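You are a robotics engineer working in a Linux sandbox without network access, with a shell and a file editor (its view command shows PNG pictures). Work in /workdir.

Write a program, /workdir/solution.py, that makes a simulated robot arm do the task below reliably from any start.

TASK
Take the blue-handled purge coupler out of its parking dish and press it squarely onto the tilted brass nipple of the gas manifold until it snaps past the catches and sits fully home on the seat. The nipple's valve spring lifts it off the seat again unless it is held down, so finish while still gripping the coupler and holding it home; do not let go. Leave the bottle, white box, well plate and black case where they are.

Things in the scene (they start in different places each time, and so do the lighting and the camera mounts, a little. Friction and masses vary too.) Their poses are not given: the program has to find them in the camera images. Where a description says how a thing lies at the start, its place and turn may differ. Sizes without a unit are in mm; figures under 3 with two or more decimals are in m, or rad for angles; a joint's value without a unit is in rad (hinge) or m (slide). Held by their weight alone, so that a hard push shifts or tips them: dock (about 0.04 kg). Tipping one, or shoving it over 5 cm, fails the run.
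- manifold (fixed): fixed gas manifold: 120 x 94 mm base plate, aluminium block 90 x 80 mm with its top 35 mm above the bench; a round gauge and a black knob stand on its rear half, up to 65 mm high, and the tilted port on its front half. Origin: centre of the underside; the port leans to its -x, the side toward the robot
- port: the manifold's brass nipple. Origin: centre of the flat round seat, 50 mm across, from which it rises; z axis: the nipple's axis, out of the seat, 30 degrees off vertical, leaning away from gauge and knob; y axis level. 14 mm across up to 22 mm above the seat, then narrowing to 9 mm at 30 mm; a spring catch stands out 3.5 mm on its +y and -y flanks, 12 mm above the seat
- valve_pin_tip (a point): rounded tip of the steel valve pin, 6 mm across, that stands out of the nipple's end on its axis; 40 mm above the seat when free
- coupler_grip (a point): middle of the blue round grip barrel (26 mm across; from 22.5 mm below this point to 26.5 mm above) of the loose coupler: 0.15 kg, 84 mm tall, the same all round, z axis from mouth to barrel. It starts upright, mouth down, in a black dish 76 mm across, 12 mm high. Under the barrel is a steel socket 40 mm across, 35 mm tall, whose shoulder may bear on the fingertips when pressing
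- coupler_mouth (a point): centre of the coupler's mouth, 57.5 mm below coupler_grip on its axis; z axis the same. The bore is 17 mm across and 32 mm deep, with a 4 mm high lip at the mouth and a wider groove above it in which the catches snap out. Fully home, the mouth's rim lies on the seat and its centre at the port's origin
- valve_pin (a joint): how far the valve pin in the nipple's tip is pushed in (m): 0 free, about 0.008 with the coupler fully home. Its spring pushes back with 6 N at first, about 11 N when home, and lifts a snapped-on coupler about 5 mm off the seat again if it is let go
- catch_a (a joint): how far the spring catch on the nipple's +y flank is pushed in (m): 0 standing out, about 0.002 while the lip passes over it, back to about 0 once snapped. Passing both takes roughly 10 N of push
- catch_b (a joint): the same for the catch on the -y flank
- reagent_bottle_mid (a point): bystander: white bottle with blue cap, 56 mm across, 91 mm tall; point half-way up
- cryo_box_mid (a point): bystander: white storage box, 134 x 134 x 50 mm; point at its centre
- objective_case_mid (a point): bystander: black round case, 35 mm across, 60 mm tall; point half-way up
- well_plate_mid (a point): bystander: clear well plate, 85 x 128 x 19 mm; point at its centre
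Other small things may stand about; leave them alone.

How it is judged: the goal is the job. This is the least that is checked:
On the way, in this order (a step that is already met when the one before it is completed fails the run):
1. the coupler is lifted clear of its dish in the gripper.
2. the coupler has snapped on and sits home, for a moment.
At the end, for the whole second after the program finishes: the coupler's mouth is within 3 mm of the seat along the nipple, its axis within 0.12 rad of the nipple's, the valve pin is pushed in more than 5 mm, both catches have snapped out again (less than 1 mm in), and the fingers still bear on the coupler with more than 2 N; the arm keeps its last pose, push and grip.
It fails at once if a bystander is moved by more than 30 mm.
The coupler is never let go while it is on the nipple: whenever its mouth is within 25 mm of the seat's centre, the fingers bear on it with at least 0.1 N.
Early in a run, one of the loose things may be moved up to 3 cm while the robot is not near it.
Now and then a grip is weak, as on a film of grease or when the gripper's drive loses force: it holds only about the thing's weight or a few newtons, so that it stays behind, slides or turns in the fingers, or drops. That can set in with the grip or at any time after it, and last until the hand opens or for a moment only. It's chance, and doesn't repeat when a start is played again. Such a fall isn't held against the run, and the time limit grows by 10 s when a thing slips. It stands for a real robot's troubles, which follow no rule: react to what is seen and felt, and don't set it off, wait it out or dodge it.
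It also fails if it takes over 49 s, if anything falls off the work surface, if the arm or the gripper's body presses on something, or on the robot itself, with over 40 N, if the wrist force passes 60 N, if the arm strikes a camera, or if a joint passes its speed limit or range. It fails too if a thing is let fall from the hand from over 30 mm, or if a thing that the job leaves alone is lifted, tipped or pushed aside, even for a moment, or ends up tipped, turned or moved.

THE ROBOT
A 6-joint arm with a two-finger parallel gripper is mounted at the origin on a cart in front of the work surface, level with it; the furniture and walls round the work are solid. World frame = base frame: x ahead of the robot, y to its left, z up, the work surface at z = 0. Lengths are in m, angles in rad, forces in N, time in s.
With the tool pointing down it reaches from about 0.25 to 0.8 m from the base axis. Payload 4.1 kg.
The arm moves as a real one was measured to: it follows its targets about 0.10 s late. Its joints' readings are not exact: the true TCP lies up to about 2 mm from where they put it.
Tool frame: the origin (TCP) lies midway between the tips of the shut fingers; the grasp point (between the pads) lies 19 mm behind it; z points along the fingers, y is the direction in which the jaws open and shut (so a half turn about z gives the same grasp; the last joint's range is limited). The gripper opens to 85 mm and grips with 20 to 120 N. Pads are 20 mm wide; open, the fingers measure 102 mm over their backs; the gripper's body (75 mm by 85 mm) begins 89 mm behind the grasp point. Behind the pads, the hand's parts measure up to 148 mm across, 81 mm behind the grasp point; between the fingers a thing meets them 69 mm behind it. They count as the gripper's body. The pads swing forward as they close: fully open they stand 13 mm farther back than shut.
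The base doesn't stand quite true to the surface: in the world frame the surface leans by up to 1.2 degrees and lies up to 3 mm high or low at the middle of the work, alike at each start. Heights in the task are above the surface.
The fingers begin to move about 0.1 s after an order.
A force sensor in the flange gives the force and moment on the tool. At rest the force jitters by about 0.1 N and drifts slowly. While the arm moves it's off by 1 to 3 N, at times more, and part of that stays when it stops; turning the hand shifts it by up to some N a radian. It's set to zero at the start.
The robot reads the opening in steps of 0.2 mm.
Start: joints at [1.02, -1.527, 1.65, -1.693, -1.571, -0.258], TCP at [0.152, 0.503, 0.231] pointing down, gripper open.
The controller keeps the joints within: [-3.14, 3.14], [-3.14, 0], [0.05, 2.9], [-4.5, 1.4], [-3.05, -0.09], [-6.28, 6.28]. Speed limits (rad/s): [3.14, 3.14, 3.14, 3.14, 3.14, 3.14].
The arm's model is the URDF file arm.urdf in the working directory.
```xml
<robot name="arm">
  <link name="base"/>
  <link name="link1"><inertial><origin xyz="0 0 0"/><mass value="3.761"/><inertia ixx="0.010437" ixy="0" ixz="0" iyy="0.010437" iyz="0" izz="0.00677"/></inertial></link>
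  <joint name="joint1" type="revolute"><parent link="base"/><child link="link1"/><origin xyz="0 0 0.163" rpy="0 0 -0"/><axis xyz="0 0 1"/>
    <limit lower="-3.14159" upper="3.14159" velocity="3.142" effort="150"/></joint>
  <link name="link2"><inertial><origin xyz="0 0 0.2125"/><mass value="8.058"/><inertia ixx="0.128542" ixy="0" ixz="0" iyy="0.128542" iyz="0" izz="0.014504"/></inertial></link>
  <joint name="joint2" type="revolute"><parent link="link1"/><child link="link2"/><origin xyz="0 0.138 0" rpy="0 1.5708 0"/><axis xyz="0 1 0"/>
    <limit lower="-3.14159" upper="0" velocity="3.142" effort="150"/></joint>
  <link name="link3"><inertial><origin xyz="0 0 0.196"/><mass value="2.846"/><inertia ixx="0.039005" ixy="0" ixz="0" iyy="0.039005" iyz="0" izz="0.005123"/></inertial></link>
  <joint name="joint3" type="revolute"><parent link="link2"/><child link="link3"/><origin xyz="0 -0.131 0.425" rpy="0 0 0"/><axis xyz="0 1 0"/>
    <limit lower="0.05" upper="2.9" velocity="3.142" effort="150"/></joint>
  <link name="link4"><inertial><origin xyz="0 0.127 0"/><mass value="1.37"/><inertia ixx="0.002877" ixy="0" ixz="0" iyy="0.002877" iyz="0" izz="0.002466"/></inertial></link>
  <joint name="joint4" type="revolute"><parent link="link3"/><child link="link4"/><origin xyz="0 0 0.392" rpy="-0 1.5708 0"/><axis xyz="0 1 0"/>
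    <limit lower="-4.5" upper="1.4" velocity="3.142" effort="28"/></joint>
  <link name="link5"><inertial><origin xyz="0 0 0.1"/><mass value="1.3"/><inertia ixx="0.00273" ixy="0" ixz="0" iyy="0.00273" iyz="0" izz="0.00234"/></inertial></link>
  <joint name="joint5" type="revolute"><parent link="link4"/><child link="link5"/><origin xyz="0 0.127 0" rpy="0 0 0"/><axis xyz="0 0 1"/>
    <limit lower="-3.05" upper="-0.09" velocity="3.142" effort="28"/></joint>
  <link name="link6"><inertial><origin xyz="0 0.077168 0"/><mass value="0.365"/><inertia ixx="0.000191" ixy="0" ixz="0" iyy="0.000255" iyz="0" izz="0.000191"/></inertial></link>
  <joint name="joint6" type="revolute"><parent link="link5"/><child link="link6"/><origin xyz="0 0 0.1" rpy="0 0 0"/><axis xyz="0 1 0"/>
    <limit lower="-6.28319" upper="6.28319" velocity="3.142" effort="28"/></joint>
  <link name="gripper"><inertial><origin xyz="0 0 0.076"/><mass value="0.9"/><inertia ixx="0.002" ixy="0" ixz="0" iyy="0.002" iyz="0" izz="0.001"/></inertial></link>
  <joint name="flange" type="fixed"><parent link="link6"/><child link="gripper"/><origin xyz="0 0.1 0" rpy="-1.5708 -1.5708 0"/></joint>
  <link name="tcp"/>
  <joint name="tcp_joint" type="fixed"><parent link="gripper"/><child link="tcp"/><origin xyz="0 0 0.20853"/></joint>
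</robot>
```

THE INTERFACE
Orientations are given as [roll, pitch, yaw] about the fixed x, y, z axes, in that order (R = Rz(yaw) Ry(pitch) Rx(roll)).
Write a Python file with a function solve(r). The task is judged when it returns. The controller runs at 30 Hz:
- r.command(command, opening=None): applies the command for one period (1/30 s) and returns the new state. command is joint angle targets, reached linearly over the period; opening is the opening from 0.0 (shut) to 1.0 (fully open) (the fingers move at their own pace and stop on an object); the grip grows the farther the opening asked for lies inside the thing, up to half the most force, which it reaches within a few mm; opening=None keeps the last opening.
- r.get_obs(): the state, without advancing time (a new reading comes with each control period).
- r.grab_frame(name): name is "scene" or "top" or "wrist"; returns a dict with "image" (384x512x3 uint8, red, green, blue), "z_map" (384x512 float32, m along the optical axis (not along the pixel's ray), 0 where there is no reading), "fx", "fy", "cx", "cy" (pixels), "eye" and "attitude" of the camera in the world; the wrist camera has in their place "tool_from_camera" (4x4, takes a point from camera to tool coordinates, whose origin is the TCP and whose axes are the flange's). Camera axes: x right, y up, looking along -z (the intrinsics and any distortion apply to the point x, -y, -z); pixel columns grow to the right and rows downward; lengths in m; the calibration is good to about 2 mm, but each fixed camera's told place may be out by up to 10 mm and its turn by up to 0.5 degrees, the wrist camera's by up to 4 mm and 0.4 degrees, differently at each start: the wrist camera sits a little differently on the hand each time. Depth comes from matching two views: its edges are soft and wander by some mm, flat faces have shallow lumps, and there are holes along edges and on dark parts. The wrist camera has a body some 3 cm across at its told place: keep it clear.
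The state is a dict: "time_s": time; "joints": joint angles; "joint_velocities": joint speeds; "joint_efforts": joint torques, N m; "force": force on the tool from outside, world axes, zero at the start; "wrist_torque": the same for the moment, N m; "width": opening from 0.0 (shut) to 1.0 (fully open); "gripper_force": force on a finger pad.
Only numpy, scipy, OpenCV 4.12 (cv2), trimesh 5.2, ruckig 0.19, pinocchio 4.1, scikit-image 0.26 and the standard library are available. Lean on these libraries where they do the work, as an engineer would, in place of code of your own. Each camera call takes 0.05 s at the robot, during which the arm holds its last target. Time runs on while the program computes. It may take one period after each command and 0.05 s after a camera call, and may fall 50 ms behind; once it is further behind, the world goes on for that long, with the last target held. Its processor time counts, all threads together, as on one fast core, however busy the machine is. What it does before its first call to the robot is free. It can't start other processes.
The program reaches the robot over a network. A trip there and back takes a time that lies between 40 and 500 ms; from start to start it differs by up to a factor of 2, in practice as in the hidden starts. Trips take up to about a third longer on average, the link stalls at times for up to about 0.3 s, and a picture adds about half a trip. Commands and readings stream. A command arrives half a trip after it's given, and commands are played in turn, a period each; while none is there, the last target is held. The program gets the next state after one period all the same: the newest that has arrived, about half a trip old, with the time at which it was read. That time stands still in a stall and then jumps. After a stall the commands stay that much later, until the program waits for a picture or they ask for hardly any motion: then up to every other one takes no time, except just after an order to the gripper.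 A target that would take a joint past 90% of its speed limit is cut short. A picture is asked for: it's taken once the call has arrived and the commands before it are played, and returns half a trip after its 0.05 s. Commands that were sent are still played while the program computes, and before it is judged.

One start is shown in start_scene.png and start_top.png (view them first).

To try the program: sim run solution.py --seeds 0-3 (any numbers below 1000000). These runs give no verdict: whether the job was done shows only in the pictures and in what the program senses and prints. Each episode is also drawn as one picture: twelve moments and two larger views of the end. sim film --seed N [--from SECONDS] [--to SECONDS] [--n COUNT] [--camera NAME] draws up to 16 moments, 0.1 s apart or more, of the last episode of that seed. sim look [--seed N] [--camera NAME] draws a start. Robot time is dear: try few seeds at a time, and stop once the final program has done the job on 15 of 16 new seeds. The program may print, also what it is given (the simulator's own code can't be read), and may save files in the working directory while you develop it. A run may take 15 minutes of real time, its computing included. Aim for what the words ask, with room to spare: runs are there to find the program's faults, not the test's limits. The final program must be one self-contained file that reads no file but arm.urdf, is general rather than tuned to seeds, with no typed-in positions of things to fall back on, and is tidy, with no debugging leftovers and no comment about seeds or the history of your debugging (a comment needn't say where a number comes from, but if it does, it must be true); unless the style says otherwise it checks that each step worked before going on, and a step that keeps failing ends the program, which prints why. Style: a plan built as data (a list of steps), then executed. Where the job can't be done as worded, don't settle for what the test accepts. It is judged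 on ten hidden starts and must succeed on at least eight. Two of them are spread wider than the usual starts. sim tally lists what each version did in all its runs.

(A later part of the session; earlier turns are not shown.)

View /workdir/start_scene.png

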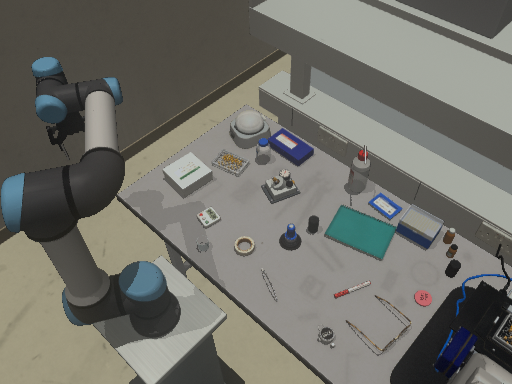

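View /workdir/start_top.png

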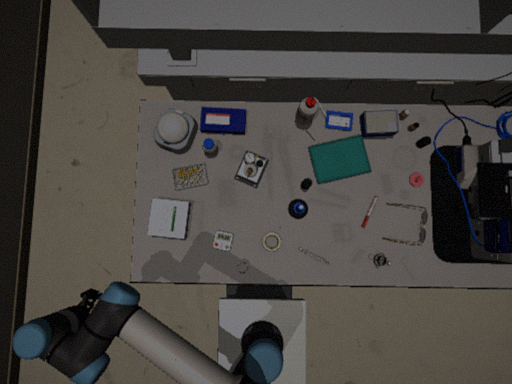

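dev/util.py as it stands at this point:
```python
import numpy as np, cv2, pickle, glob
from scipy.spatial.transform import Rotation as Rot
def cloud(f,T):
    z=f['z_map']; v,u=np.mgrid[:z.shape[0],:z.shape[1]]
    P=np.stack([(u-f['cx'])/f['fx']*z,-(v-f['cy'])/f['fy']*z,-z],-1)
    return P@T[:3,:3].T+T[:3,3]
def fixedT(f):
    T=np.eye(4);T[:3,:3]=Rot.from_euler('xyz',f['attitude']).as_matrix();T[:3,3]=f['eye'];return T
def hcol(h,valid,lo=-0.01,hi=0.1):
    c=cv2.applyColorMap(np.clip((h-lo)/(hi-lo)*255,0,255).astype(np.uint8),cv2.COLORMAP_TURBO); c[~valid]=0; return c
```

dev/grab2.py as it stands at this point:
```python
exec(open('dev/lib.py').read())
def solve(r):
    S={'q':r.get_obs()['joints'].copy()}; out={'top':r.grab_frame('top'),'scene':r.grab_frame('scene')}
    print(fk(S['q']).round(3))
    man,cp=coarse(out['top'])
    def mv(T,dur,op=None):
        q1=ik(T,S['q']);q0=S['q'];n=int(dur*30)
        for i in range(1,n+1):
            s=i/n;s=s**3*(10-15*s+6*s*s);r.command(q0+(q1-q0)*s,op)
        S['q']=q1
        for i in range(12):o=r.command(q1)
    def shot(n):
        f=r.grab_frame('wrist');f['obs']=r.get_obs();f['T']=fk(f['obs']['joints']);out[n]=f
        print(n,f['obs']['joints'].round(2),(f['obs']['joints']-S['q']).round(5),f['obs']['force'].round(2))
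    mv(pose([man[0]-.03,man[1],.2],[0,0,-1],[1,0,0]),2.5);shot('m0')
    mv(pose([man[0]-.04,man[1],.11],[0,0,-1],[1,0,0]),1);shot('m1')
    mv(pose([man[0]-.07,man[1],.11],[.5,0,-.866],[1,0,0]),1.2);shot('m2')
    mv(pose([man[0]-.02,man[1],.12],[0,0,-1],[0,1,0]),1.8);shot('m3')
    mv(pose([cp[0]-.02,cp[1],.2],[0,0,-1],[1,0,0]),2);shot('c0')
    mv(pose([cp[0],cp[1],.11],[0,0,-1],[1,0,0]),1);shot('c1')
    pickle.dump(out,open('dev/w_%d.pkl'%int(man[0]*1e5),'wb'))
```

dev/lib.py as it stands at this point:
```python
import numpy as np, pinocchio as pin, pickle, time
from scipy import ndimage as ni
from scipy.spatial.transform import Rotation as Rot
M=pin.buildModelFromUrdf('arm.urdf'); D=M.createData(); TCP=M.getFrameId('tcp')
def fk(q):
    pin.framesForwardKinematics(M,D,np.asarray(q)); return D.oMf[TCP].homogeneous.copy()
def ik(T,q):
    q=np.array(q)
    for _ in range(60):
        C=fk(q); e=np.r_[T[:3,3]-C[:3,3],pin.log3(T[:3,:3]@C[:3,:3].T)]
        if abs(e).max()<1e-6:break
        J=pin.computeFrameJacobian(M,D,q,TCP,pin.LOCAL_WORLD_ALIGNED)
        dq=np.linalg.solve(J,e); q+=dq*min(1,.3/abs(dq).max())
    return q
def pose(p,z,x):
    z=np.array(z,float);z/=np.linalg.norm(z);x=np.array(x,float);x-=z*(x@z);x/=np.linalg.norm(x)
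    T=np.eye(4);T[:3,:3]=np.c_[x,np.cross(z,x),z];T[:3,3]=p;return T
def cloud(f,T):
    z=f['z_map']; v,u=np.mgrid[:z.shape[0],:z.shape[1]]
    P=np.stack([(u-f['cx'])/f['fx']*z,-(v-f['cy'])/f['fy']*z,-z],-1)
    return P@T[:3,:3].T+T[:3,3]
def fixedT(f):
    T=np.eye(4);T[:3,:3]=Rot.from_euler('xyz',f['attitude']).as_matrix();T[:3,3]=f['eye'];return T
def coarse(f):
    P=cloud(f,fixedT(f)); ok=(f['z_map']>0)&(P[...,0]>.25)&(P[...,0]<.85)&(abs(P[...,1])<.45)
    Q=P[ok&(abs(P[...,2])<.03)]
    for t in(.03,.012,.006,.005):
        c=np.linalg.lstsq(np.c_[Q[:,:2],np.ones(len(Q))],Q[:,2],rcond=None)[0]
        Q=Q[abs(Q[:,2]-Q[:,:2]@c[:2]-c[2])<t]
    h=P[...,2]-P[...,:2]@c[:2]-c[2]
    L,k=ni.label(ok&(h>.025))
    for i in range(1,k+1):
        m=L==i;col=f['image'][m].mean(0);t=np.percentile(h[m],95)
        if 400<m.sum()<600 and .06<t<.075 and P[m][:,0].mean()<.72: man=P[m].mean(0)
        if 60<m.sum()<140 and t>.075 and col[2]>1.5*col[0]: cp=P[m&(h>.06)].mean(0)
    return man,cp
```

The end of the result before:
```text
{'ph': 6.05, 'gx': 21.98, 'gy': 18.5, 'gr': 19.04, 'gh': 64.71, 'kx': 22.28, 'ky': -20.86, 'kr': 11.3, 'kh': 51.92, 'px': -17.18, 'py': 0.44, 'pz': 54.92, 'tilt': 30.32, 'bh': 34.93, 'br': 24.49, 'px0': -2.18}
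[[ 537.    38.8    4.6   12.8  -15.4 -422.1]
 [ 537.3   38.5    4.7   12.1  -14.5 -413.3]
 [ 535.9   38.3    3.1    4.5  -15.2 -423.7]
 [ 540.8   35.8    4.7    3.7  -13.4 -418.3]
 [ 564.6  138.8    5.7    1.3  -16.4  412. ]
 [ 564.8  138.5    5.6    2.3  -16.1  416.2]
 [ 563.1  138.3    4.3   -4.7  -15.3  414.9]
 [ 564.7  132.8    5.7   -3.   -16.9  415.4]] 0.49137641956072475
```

```bash
cd /workdir; ls dev; cat > dev/v5.py <<'E'
from util import *
def scat(P,C,ax,lo,hi,s=5000):
    W=((np.array(hi)-lo)*s).astype(int);im=np.full((W[1],W[0],3),255,np.uint8)
    for k in range(2):
        for g in np.arange(np.ceil(lo[k]*100),hi[k]*100):
            p=int((g/100-lo[k])*s);c=(0,0,255) if g==0 else (220,220,220)
            if k==0: im[:,min(p,W[0]-1)]=c
            else: im[min(p,W[1]-1)]=c
    uv=((P[:,ax]-lo)*s).astype(int);m=(uv>=0).all(1)&(uv<W-1).all(1)
    for a in(0,1):
        for b in (0,1): im[uv[m,1]+a,uv[m,0]+b]=C[m]
    return im
if __name__=='__main__':
  rows=[]
  for fn in sorted(glob.glob('dev/start_*.pkl'))[:3]:
    f=pickle.load(open(fn,'rb'))['wrist'];P=cloud(f,f['tool_from_camera']);m=(f['z_map']>0)&(P[...,2]>-.07)&(P[...,2]<.01)
    C=np.minimum(f['image'][m][:,::-1]*1.5,200);P=P[m]
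    rows.append(np.hstack([scat(P,C,[1,2],[-.07,-.07],[.07,.01]),scat(P,C,[1,0],[-.07,-.04],[.07,.04]),scat(P,C,[0,2],[-.03,-.07],[.03,.01])]))
  cv2.imwrite('dev/a.png',np.vstack(rows))
E
python dev/v5.py
```

View /workdir/dev/a.png

```text
a.png
a0.png
a1.png
fitm.py
grab.py
grab2.py
lib.py
start_2201449.pkl
start_2201450.pkl
start_2201458.pkl
start_2201508.pkl
util.py
v1.py
v2.py
v3.py
v4.py
w_54374.pkl
w_55726.pkl
```

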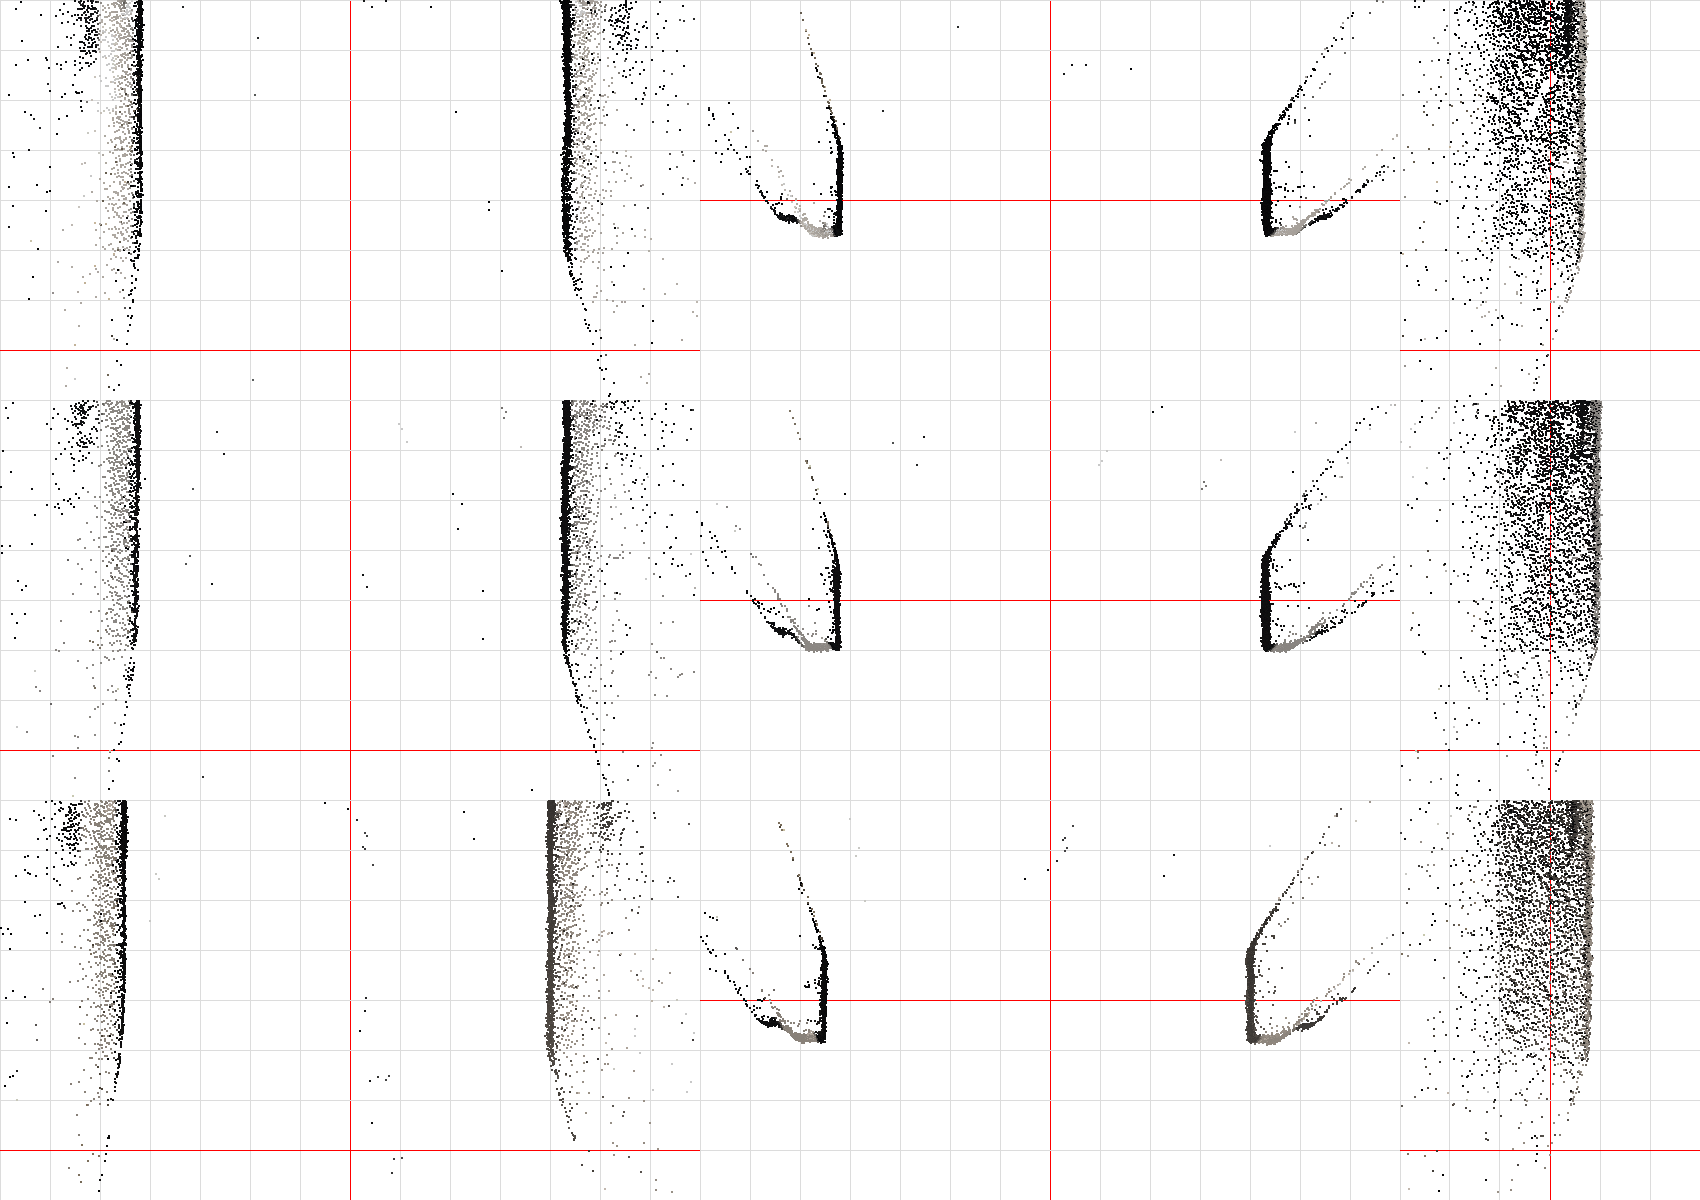

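```bash
cd /workdir; cat > dev/v6.py <<'E'
from v5 import *
rows=[]
for fn in sorted(glob.glob('dev/start_*.pkl')):
    f=pickle.load(open(fn,'rb'))['wrist'];P=cloud(f,f['tool_from_camera']);m=(f['z_map']>0)&(P[...,2]<.01)
    C=np.minimum(f['image'][m][:,::-1]*1.5,200);Q=P[m]
    g=(np.clip(f['image'][200:,:,::-1]/255,0,1)**.5*255).astype(np.uint8)
    a=np.vstack([g,hcol(P[...,2],f['z_map']>0,-.15,0)[200:]]);a=cv2.copyMakeBorder(a,0,400-368,0,0,0)
    rows.append(np.hstack([a,scat(Q,C,[1,2],[-.08,-.15],[.08,-.05],4000)[:400] if 0 else cv2.resize(scat(Q,C,[1,2],[-.08,-.15],[.08,-.05],4000),(640,400)),cv2.resize(scat(Q,C,[0,2],[-.03,-.15],[.07,-.05],4000),(400,400))]))
cv2.imwrite('dev/a.png',np.vstack(rows))
E
python dev/v6.py
```

View /workdir/dev/a.png

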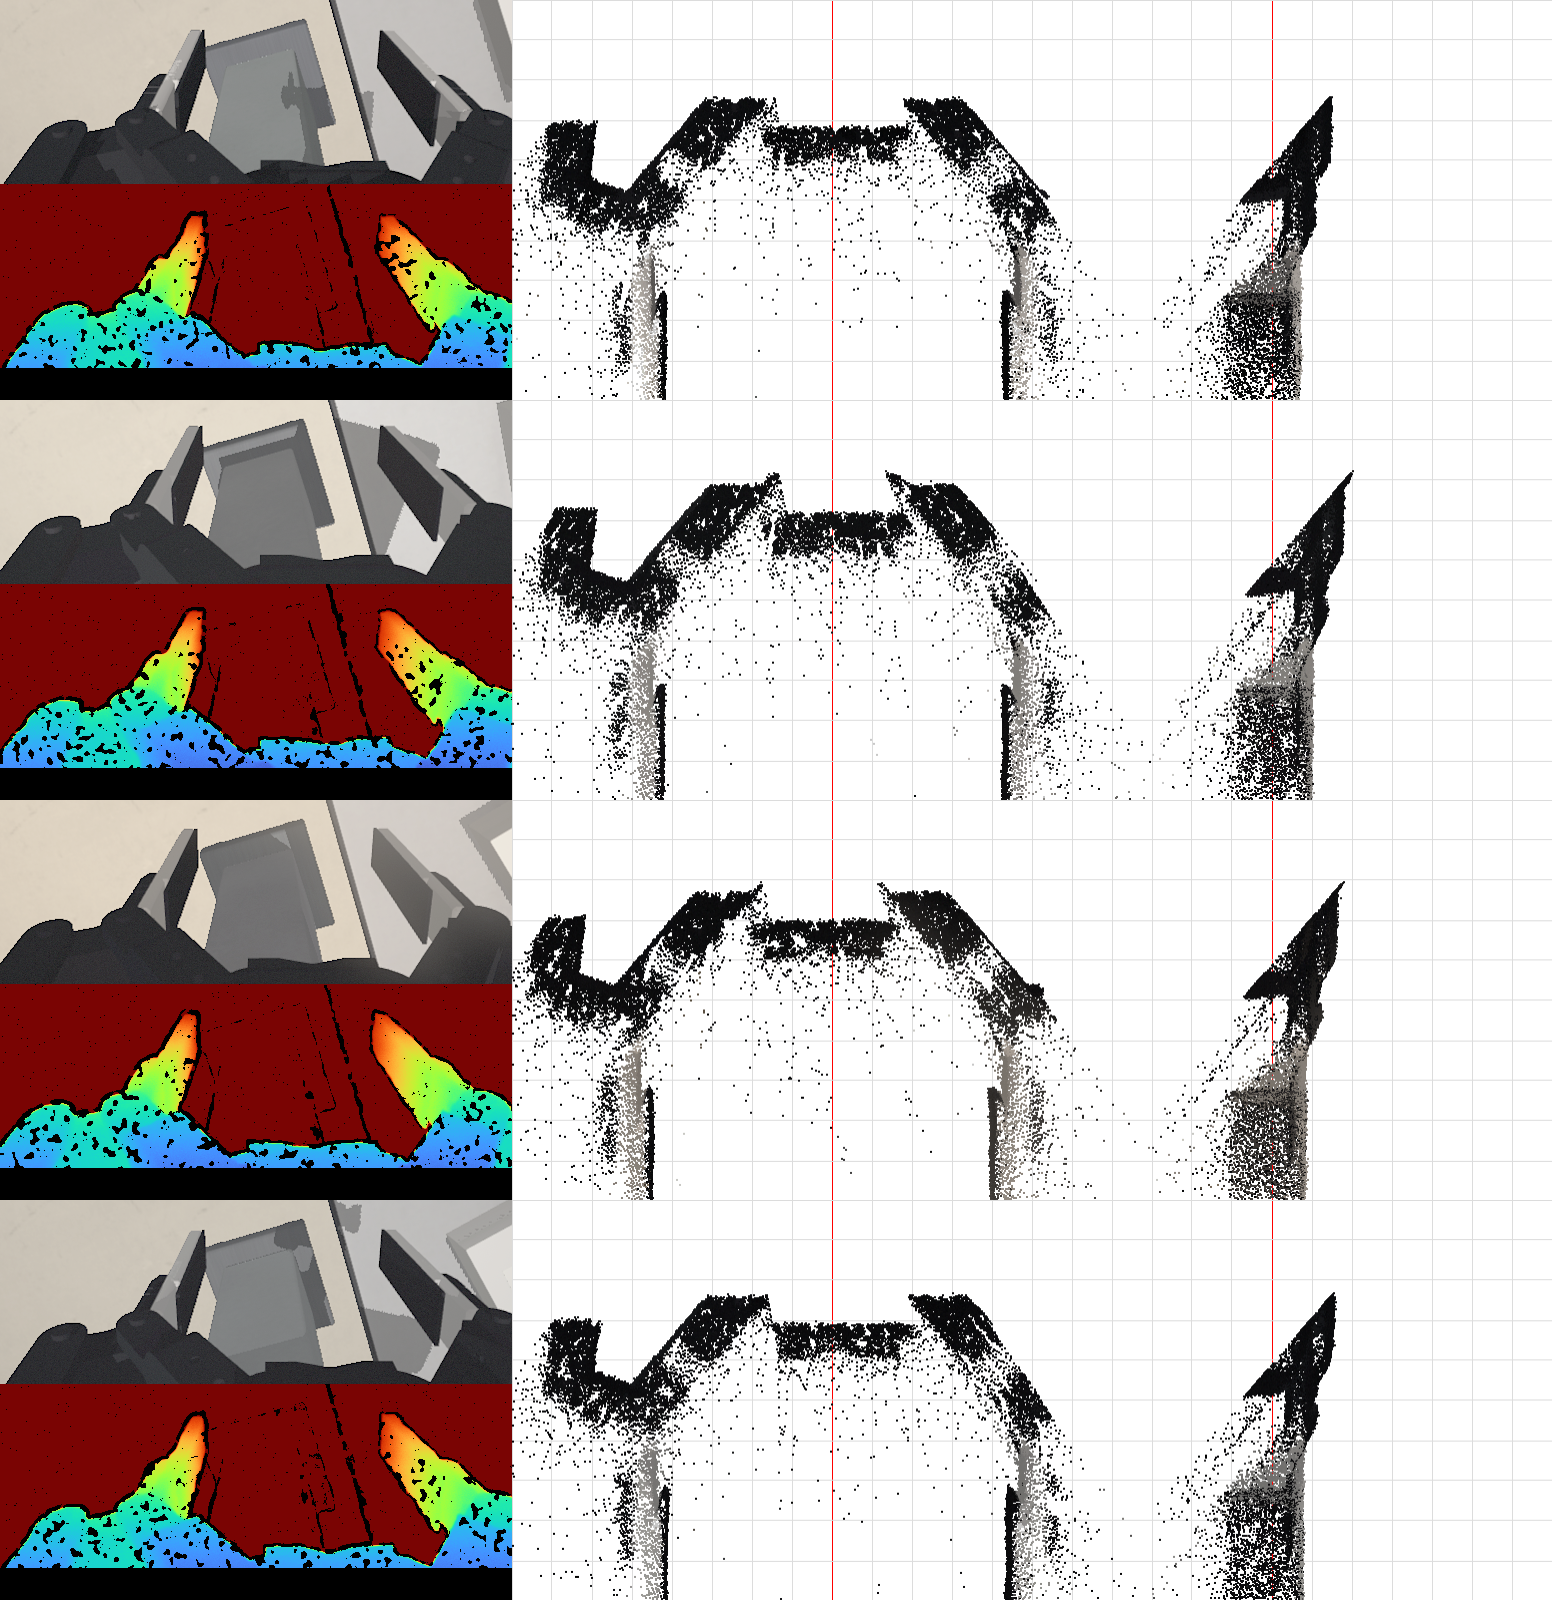

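```bash
cd /workdir; cat > dev/grab3.py <<'E'
exec(open('dev/lib.py').read())
def solve(r):
    S={'q':r.get_obs()['joints'].copy()}; out={'top':r.grab_frame('top'),'w0':r.grab_frame('wrist')}
    man,cp=coarse(out['top'])
    f=out['w0'];P=cloud(f,f['tool_from_camera']);P=P[(f['z_map']>0)&(P[...,2]>-.065)&(P[...,2]<-.03)&(abs(abs(P[...,1])-.0425)<.008)&(abs(P[...,0])<.016)]
    inner=P[abs(P[:,0])<.004];dy=(np.median(inner[inner[:,1]>0,1])+np.median(inner[inner[:,1]<0,1]))/2;dx=np.percentile(P[:,0],90)-.009
    print('cal',dx,dy)
    def mv(T,dur,op=None,w=10):
        q1=ik(T,S['q']);q0=S['q'];n=int(dur*30)
        for i in range(1,n+1):
            s=i/n;s=s**3*(10-15*s+6*s*s);r.command(q0+(q1-q0)*s,op)
        S['q']=q1
        for i in range(w):o=r.command(q1)
        return o
    def shot(n):
        f=r.grab_frame('wrist');f['obs']=r.get_obs();f['T']=fk(f['obs']['joints']);f['tool_from_camera'][:2,3]-=[dx,dy];out[n]=f;return f
    dn=lambda p:pose(p,[.019,0,-1],[1,0,0])
    mv(dn([cp[0]-.01,cp[1],.12]),3);f=shot('c1')
    P=cloud(f,f['T']@f['tool_from_camera']);m=(f['z_map']>0)&(np.linalg.norm(P[...,:2]-cp[:2],axis=-1)<.03)&(P[...,2]<.105);P=P[m]
    top=np.percentile(P[:,2],95);c=P[P[:,2]>top-.002].mean(0);print(c)
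    c[0]+=.001
    mv(dn([c[0],c[1],top-.04]),1.2);o=mv(dn([c[0],c[1],top-.04]),.5,.37,20);F0=o['force'];print(o['width'],o['gripper_force'])
    for k in range(30):
        z=top-.045-k*.0003
        o=mv(dn([c[0],c[1],z]),.1,w=7);F=o['force']-F0
        print(round((z-top)*1e3,2),((fk(o['joints'])[2,3]-top)*1e3).round(2),F.round(1),round(o['width']*85,1),round(o['gripper_force'],1))
        if F[2]>14:break
    z+=.0003
    mv(dn([c[0],c[1],z]),.1,w=4)
    for i in range(20):
        o=r.command(S['q'],.15);print(round(o['time_s'],2),(o['force']-F0).round(1),round(o['width']*85,1),round(o['gripper_force'],1))
    shot('h0')
    o=mv(dn([c[0],c[1],.17]),1.2);print((o['force']-F0).round(2));shot('h1')
    mv(pose([man[0]-.11,man[1],.16],[.5,0,-.866],[1,0,0]),2);shot('h2')
    pickle.dump(out,open('dev/h_%d.pkl'%int(man[0]*1e5),'wb'))
E
sim run dev/grab3.py --seeds 1; cat > dev/v7.py <<'E'
from v5 import *
d=pickle.load(open(sorted(glob.glob('dev/h_*.pkl'))[0],'rb'));rows=[]
for n in['h0','h1','h2']:
    f=d[n];P=cloud(f,f['tool_from_camera']);m=(f['z_map']>0)&(abs(P[...,1])<.008);C=np.minimum(f['image'][m][:,::-1]*1.5,200)
    rows.append(np.hstack([f['image'][...,::-1],hcol(P[...,2],f['z_map']>0,-.1,.06),cv2.resize(scat(P[m],C,[2,0],[-.07,-.03],[.05,.03],6400),(768,384))]))
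cv2.imwrite('dev/a.png',np.vstack(rows))
E
python dev/v7.py
```

View /workdir/dev/a.png

```text
seed 1: stopped at 5.14 s: the force at the wrist passed 60 N (5.14 s, 0.05 s of it while the program computed)
  peaks (forces smoothed over 0.04 s; joint_speed as a share of its limit): {'wrist_N': 60.81, 'joint_speed': 0.25}
  printed:
    cal -0.0011963150402240332 -0.0027077154534027176
    [0.25544337 0.34783357 0.0015444 ]
seed 1 drawn, picture: /workdir/pics/film_7_1.png
1 run
Traceback (most recent call last):
  File "/workdir/dev/v7.py", line 2, in <module>
    d=pickle.load(open(sorted(glob.glob('dev/h_*.pkl'))[0],'rb'));rows=[]
                       ~~~~~~~~~~~~~~~~~~~~~~~~~~~~~~~~^^^
IndexError: list index out of range
```

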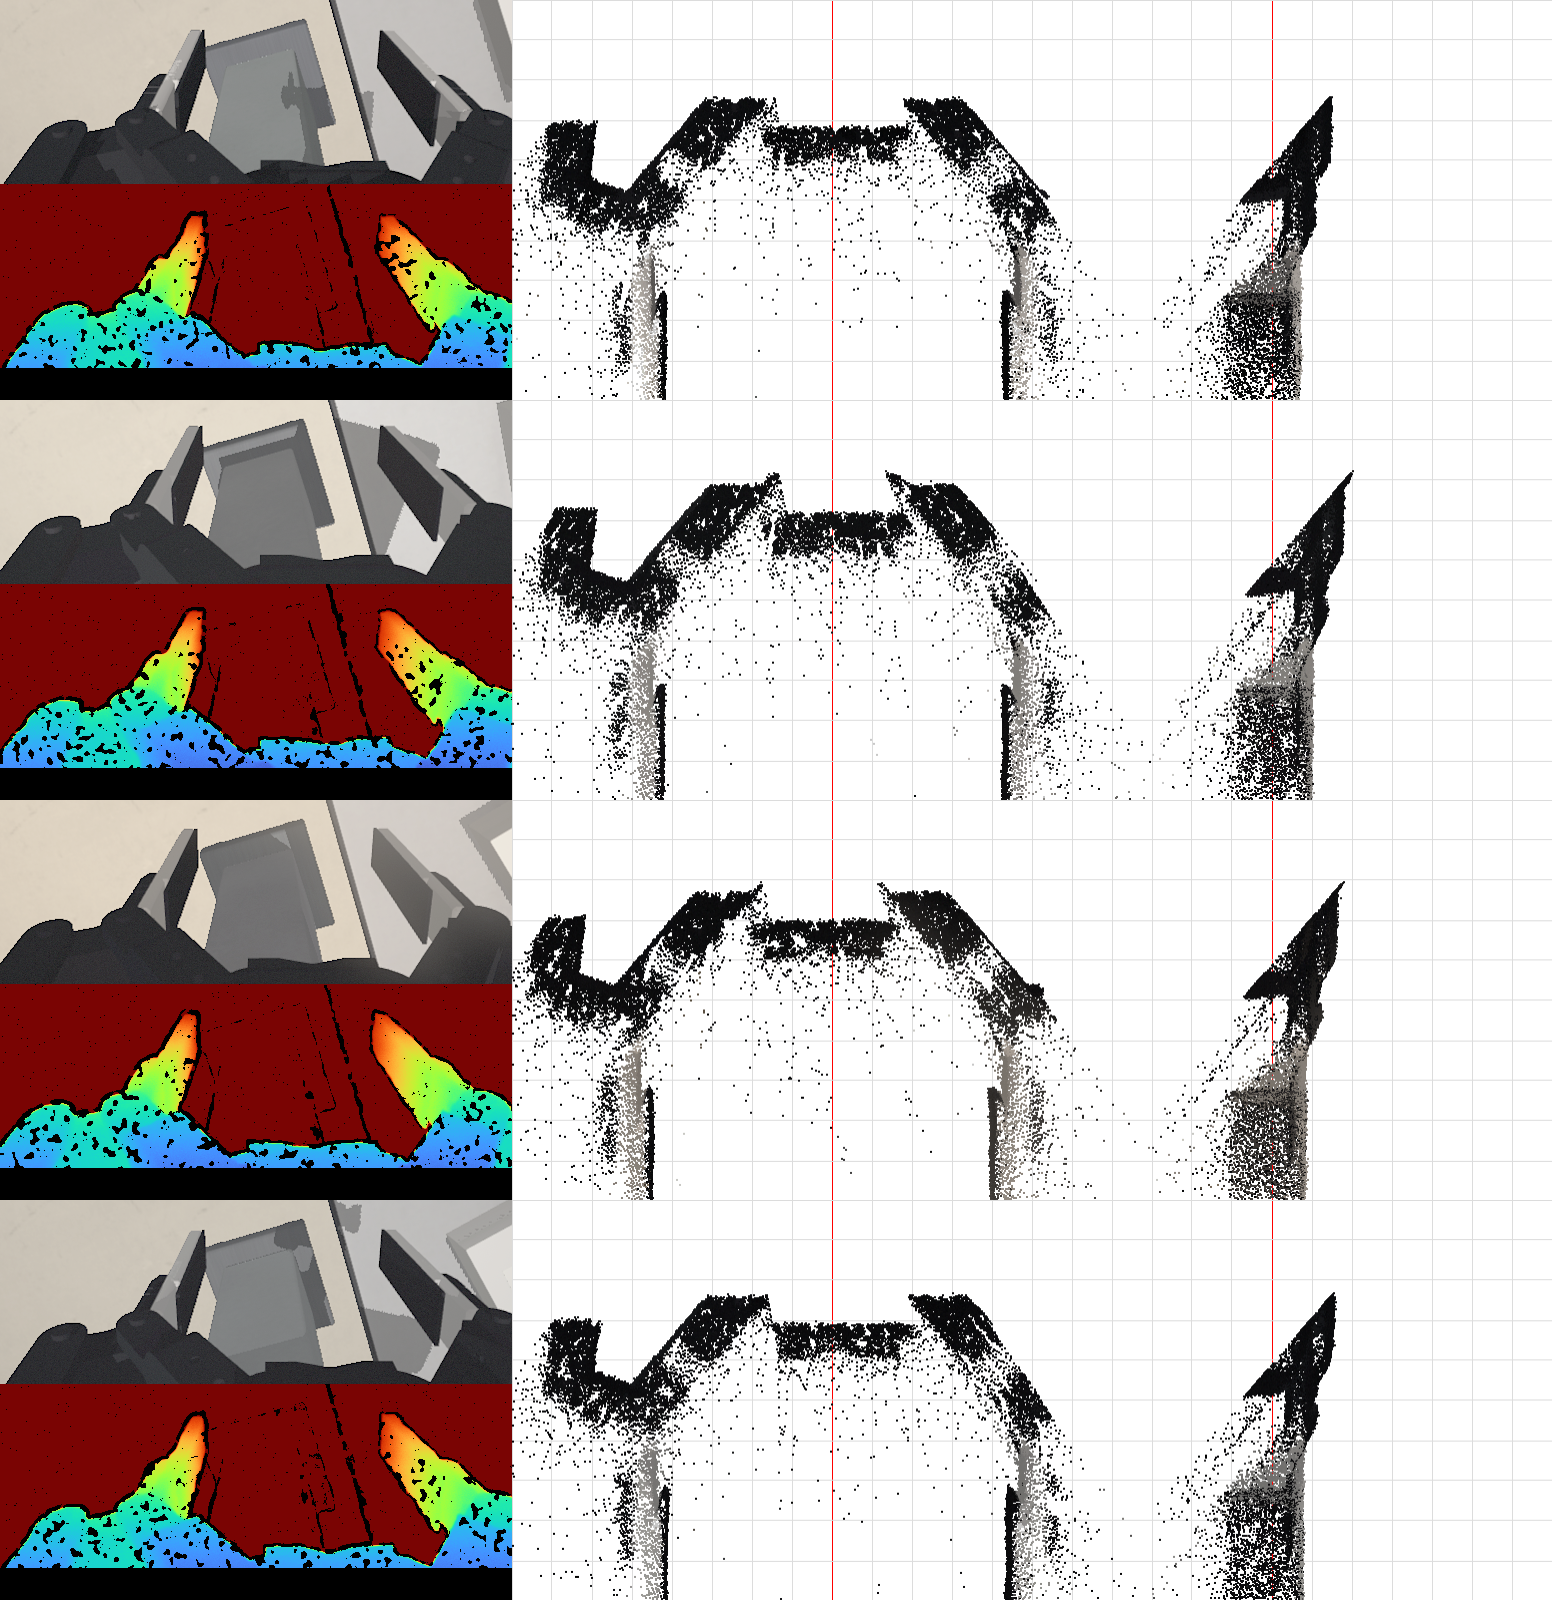

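```bash
cd /workdir; sed -i 's/and t>.075 and col/and .075<t<.11 and col/' dev/lib.py; sed -i 's/print(c)$/print(c);assert .07<top<.1/' dev/grab3.py
sim run dev/grab3.py --seeds 1; python dev/v7.py
```

View /workdir/dev/a.png

```text
seed 1: ran (23.63 s, 0.05 s of it while the program computed)
  peaks (forces smoothed over 0.04 s; joint_speed as a share of its limit): {'wrist_N': 6.34, 'joint_speed': 0.36}
  printed:
    cal -0.0011963150402240332 -0.0027077154534027176
    [ 0.47221021 -0.28807127  0.09319025]
    0.37008196721311476 0.0
    -45.0 -44.28 [ 0.6 -0.2 -1. ] 31.5 0.0
    -45.3 -45.27 [ 0.  -0.4 -0.1] 31.5 0.0
    -45.6 -45.56 [ 0.4 -0.6 -0.2] 31.5 0.0
    -45.9 -45.87 [ 0.4 -0.8  0. ] 31.5 0.0
    -46.2 -46.15 [ 0.2 -0.6  0.3] 31.5 0.0
    -46.5 -46.49 [ 0.3 -0.6 -0.1] 31.5 0.0
    -46.8 -46.79 [ 0.2 -0.4 -0.3] 31.5 0.0
    -47.1 -47.06 [ 0.5 -0.3 -0.1] 31.5 0.0
    -47.4 -47.36 [ 0.3 -0.2 -0. ] 31.5 0.0
    -47.7 -47.68 [ 0.5 -0.5 -0.1] 31.5 0.0
    -48.0 -47.98 [ 0.4 -0.1 -0.1] 31.5 0.0
    -48.3 -48.27 [ 0.4 -0.3  0. ] 31.5 0.0
    -48.6 -48.56 [ 0.5 -0.1 -0.1] 31.5 0.0
    -48.9 -48.88 [ 1.  -0.2 -0.2] 31.5 0.0
    -49.2 -49.15 [ 0.6 -0.3 -0.4] 31.5 0.0
    -49.5 -49.46 [ 0.9 -0.6 -0.3] 31.5 0.0
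    -49.8 -49.77 [ 0.5 -0.6 -0.4] 31.5 0.0
    -50.1 -50.06 [ 0.5 -0.4  0.3] 31.5 0.0
    -50.4 -50.37 [ 0.4 -0.3  0.1] 31.5 0.0
    -50.7 -50.65 [ 0.7 -0.3  0.2] 31.5 0.0
    -51.0 -50.92 [ 0.4 -0.3 -0.1] 31.5 0.0
    -51.3 -51.26 [ 0.5 -0.2  0.1] 31.5 0.0
    -51.6 -51.57 [ 0.2 -0.1 -0. ] 31.5 0.0
    -51.9 -51.87 [ 0.3 -0.1 -0.3] 31.5 0.0
    -52.2 -52.16 [ 0.3 -0.4 -0. ] 31.5 0.0
    -52.5 -52.47 [ 0.3 -0.6 -0. ] 31.5 0.0
    -52.8 -52.78 [ 0.2 -0.7 -0.4] 31.5 0.0
    -53.1 -53.06 [-0.4 -0.5 -0.4] 31.5 0.0
    -53.4 -53.33 [ 0.1 -0.5  0.2] 31.5 0.0
    -53.7 -53.67 [-0.3 -0.3 -0.1] 31.5 0.0
    16.98 [-0.  -0.5 -0.2] 31.5 0.0
    17.0 [-0.1 -0.3  0.2] 31.5 0.0
    17.04 [-0.2 -0.7 -0.2] 31.5 0.0
    17.07 [ 0.  -0.7 -0.3] 31.5 0.0
    17.1 [-0.1 -0.2 -0. ] 31.5 0.0
    17.14 [ 0.  -0.5 -0.2] 31.5 0.0
    17.17 [-0.2 -0.8 -0.1] 31.5 0.0
    17.21 [-0.2 -0.6 -0.1] 27.8 0.7
    17.23 [-2.9  3.6 18.3] 24.6 27.4
    17.27 [-0.6  0.   3.7] 23.3 59.9
    17.3 [-0.6  0.1  4.3] 23.3 59.9
    17.34 [-0.3 -0.2  4.1] 23.3 59.9
    17.38 [-0.3 -0.1  4.2] 23.3 59.9
    17.4 [-0.2 -0.2  4.5] 23.3 59.9
    17.44 [-0.1 -0.2  4.4] 23.3 59.9
    17.47 [-0.3 -0.1  4.3] 23.3 59.9
    17.5 [-0.1 -0.1  4.2] 23.3 59.9
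    17.53 [-0.  -0.2  4.3] 23.3 59.9
    17.57 [-0.1 -0.2  4.5] 23.3 59.9
    17.6 [-0.  -0.3  4.5] 23.3 59.9
    [ 0.81 -0.31 -2.53]
seed 1 drawn, picture: /workdir/pics/film_8_1.png
1 run
```

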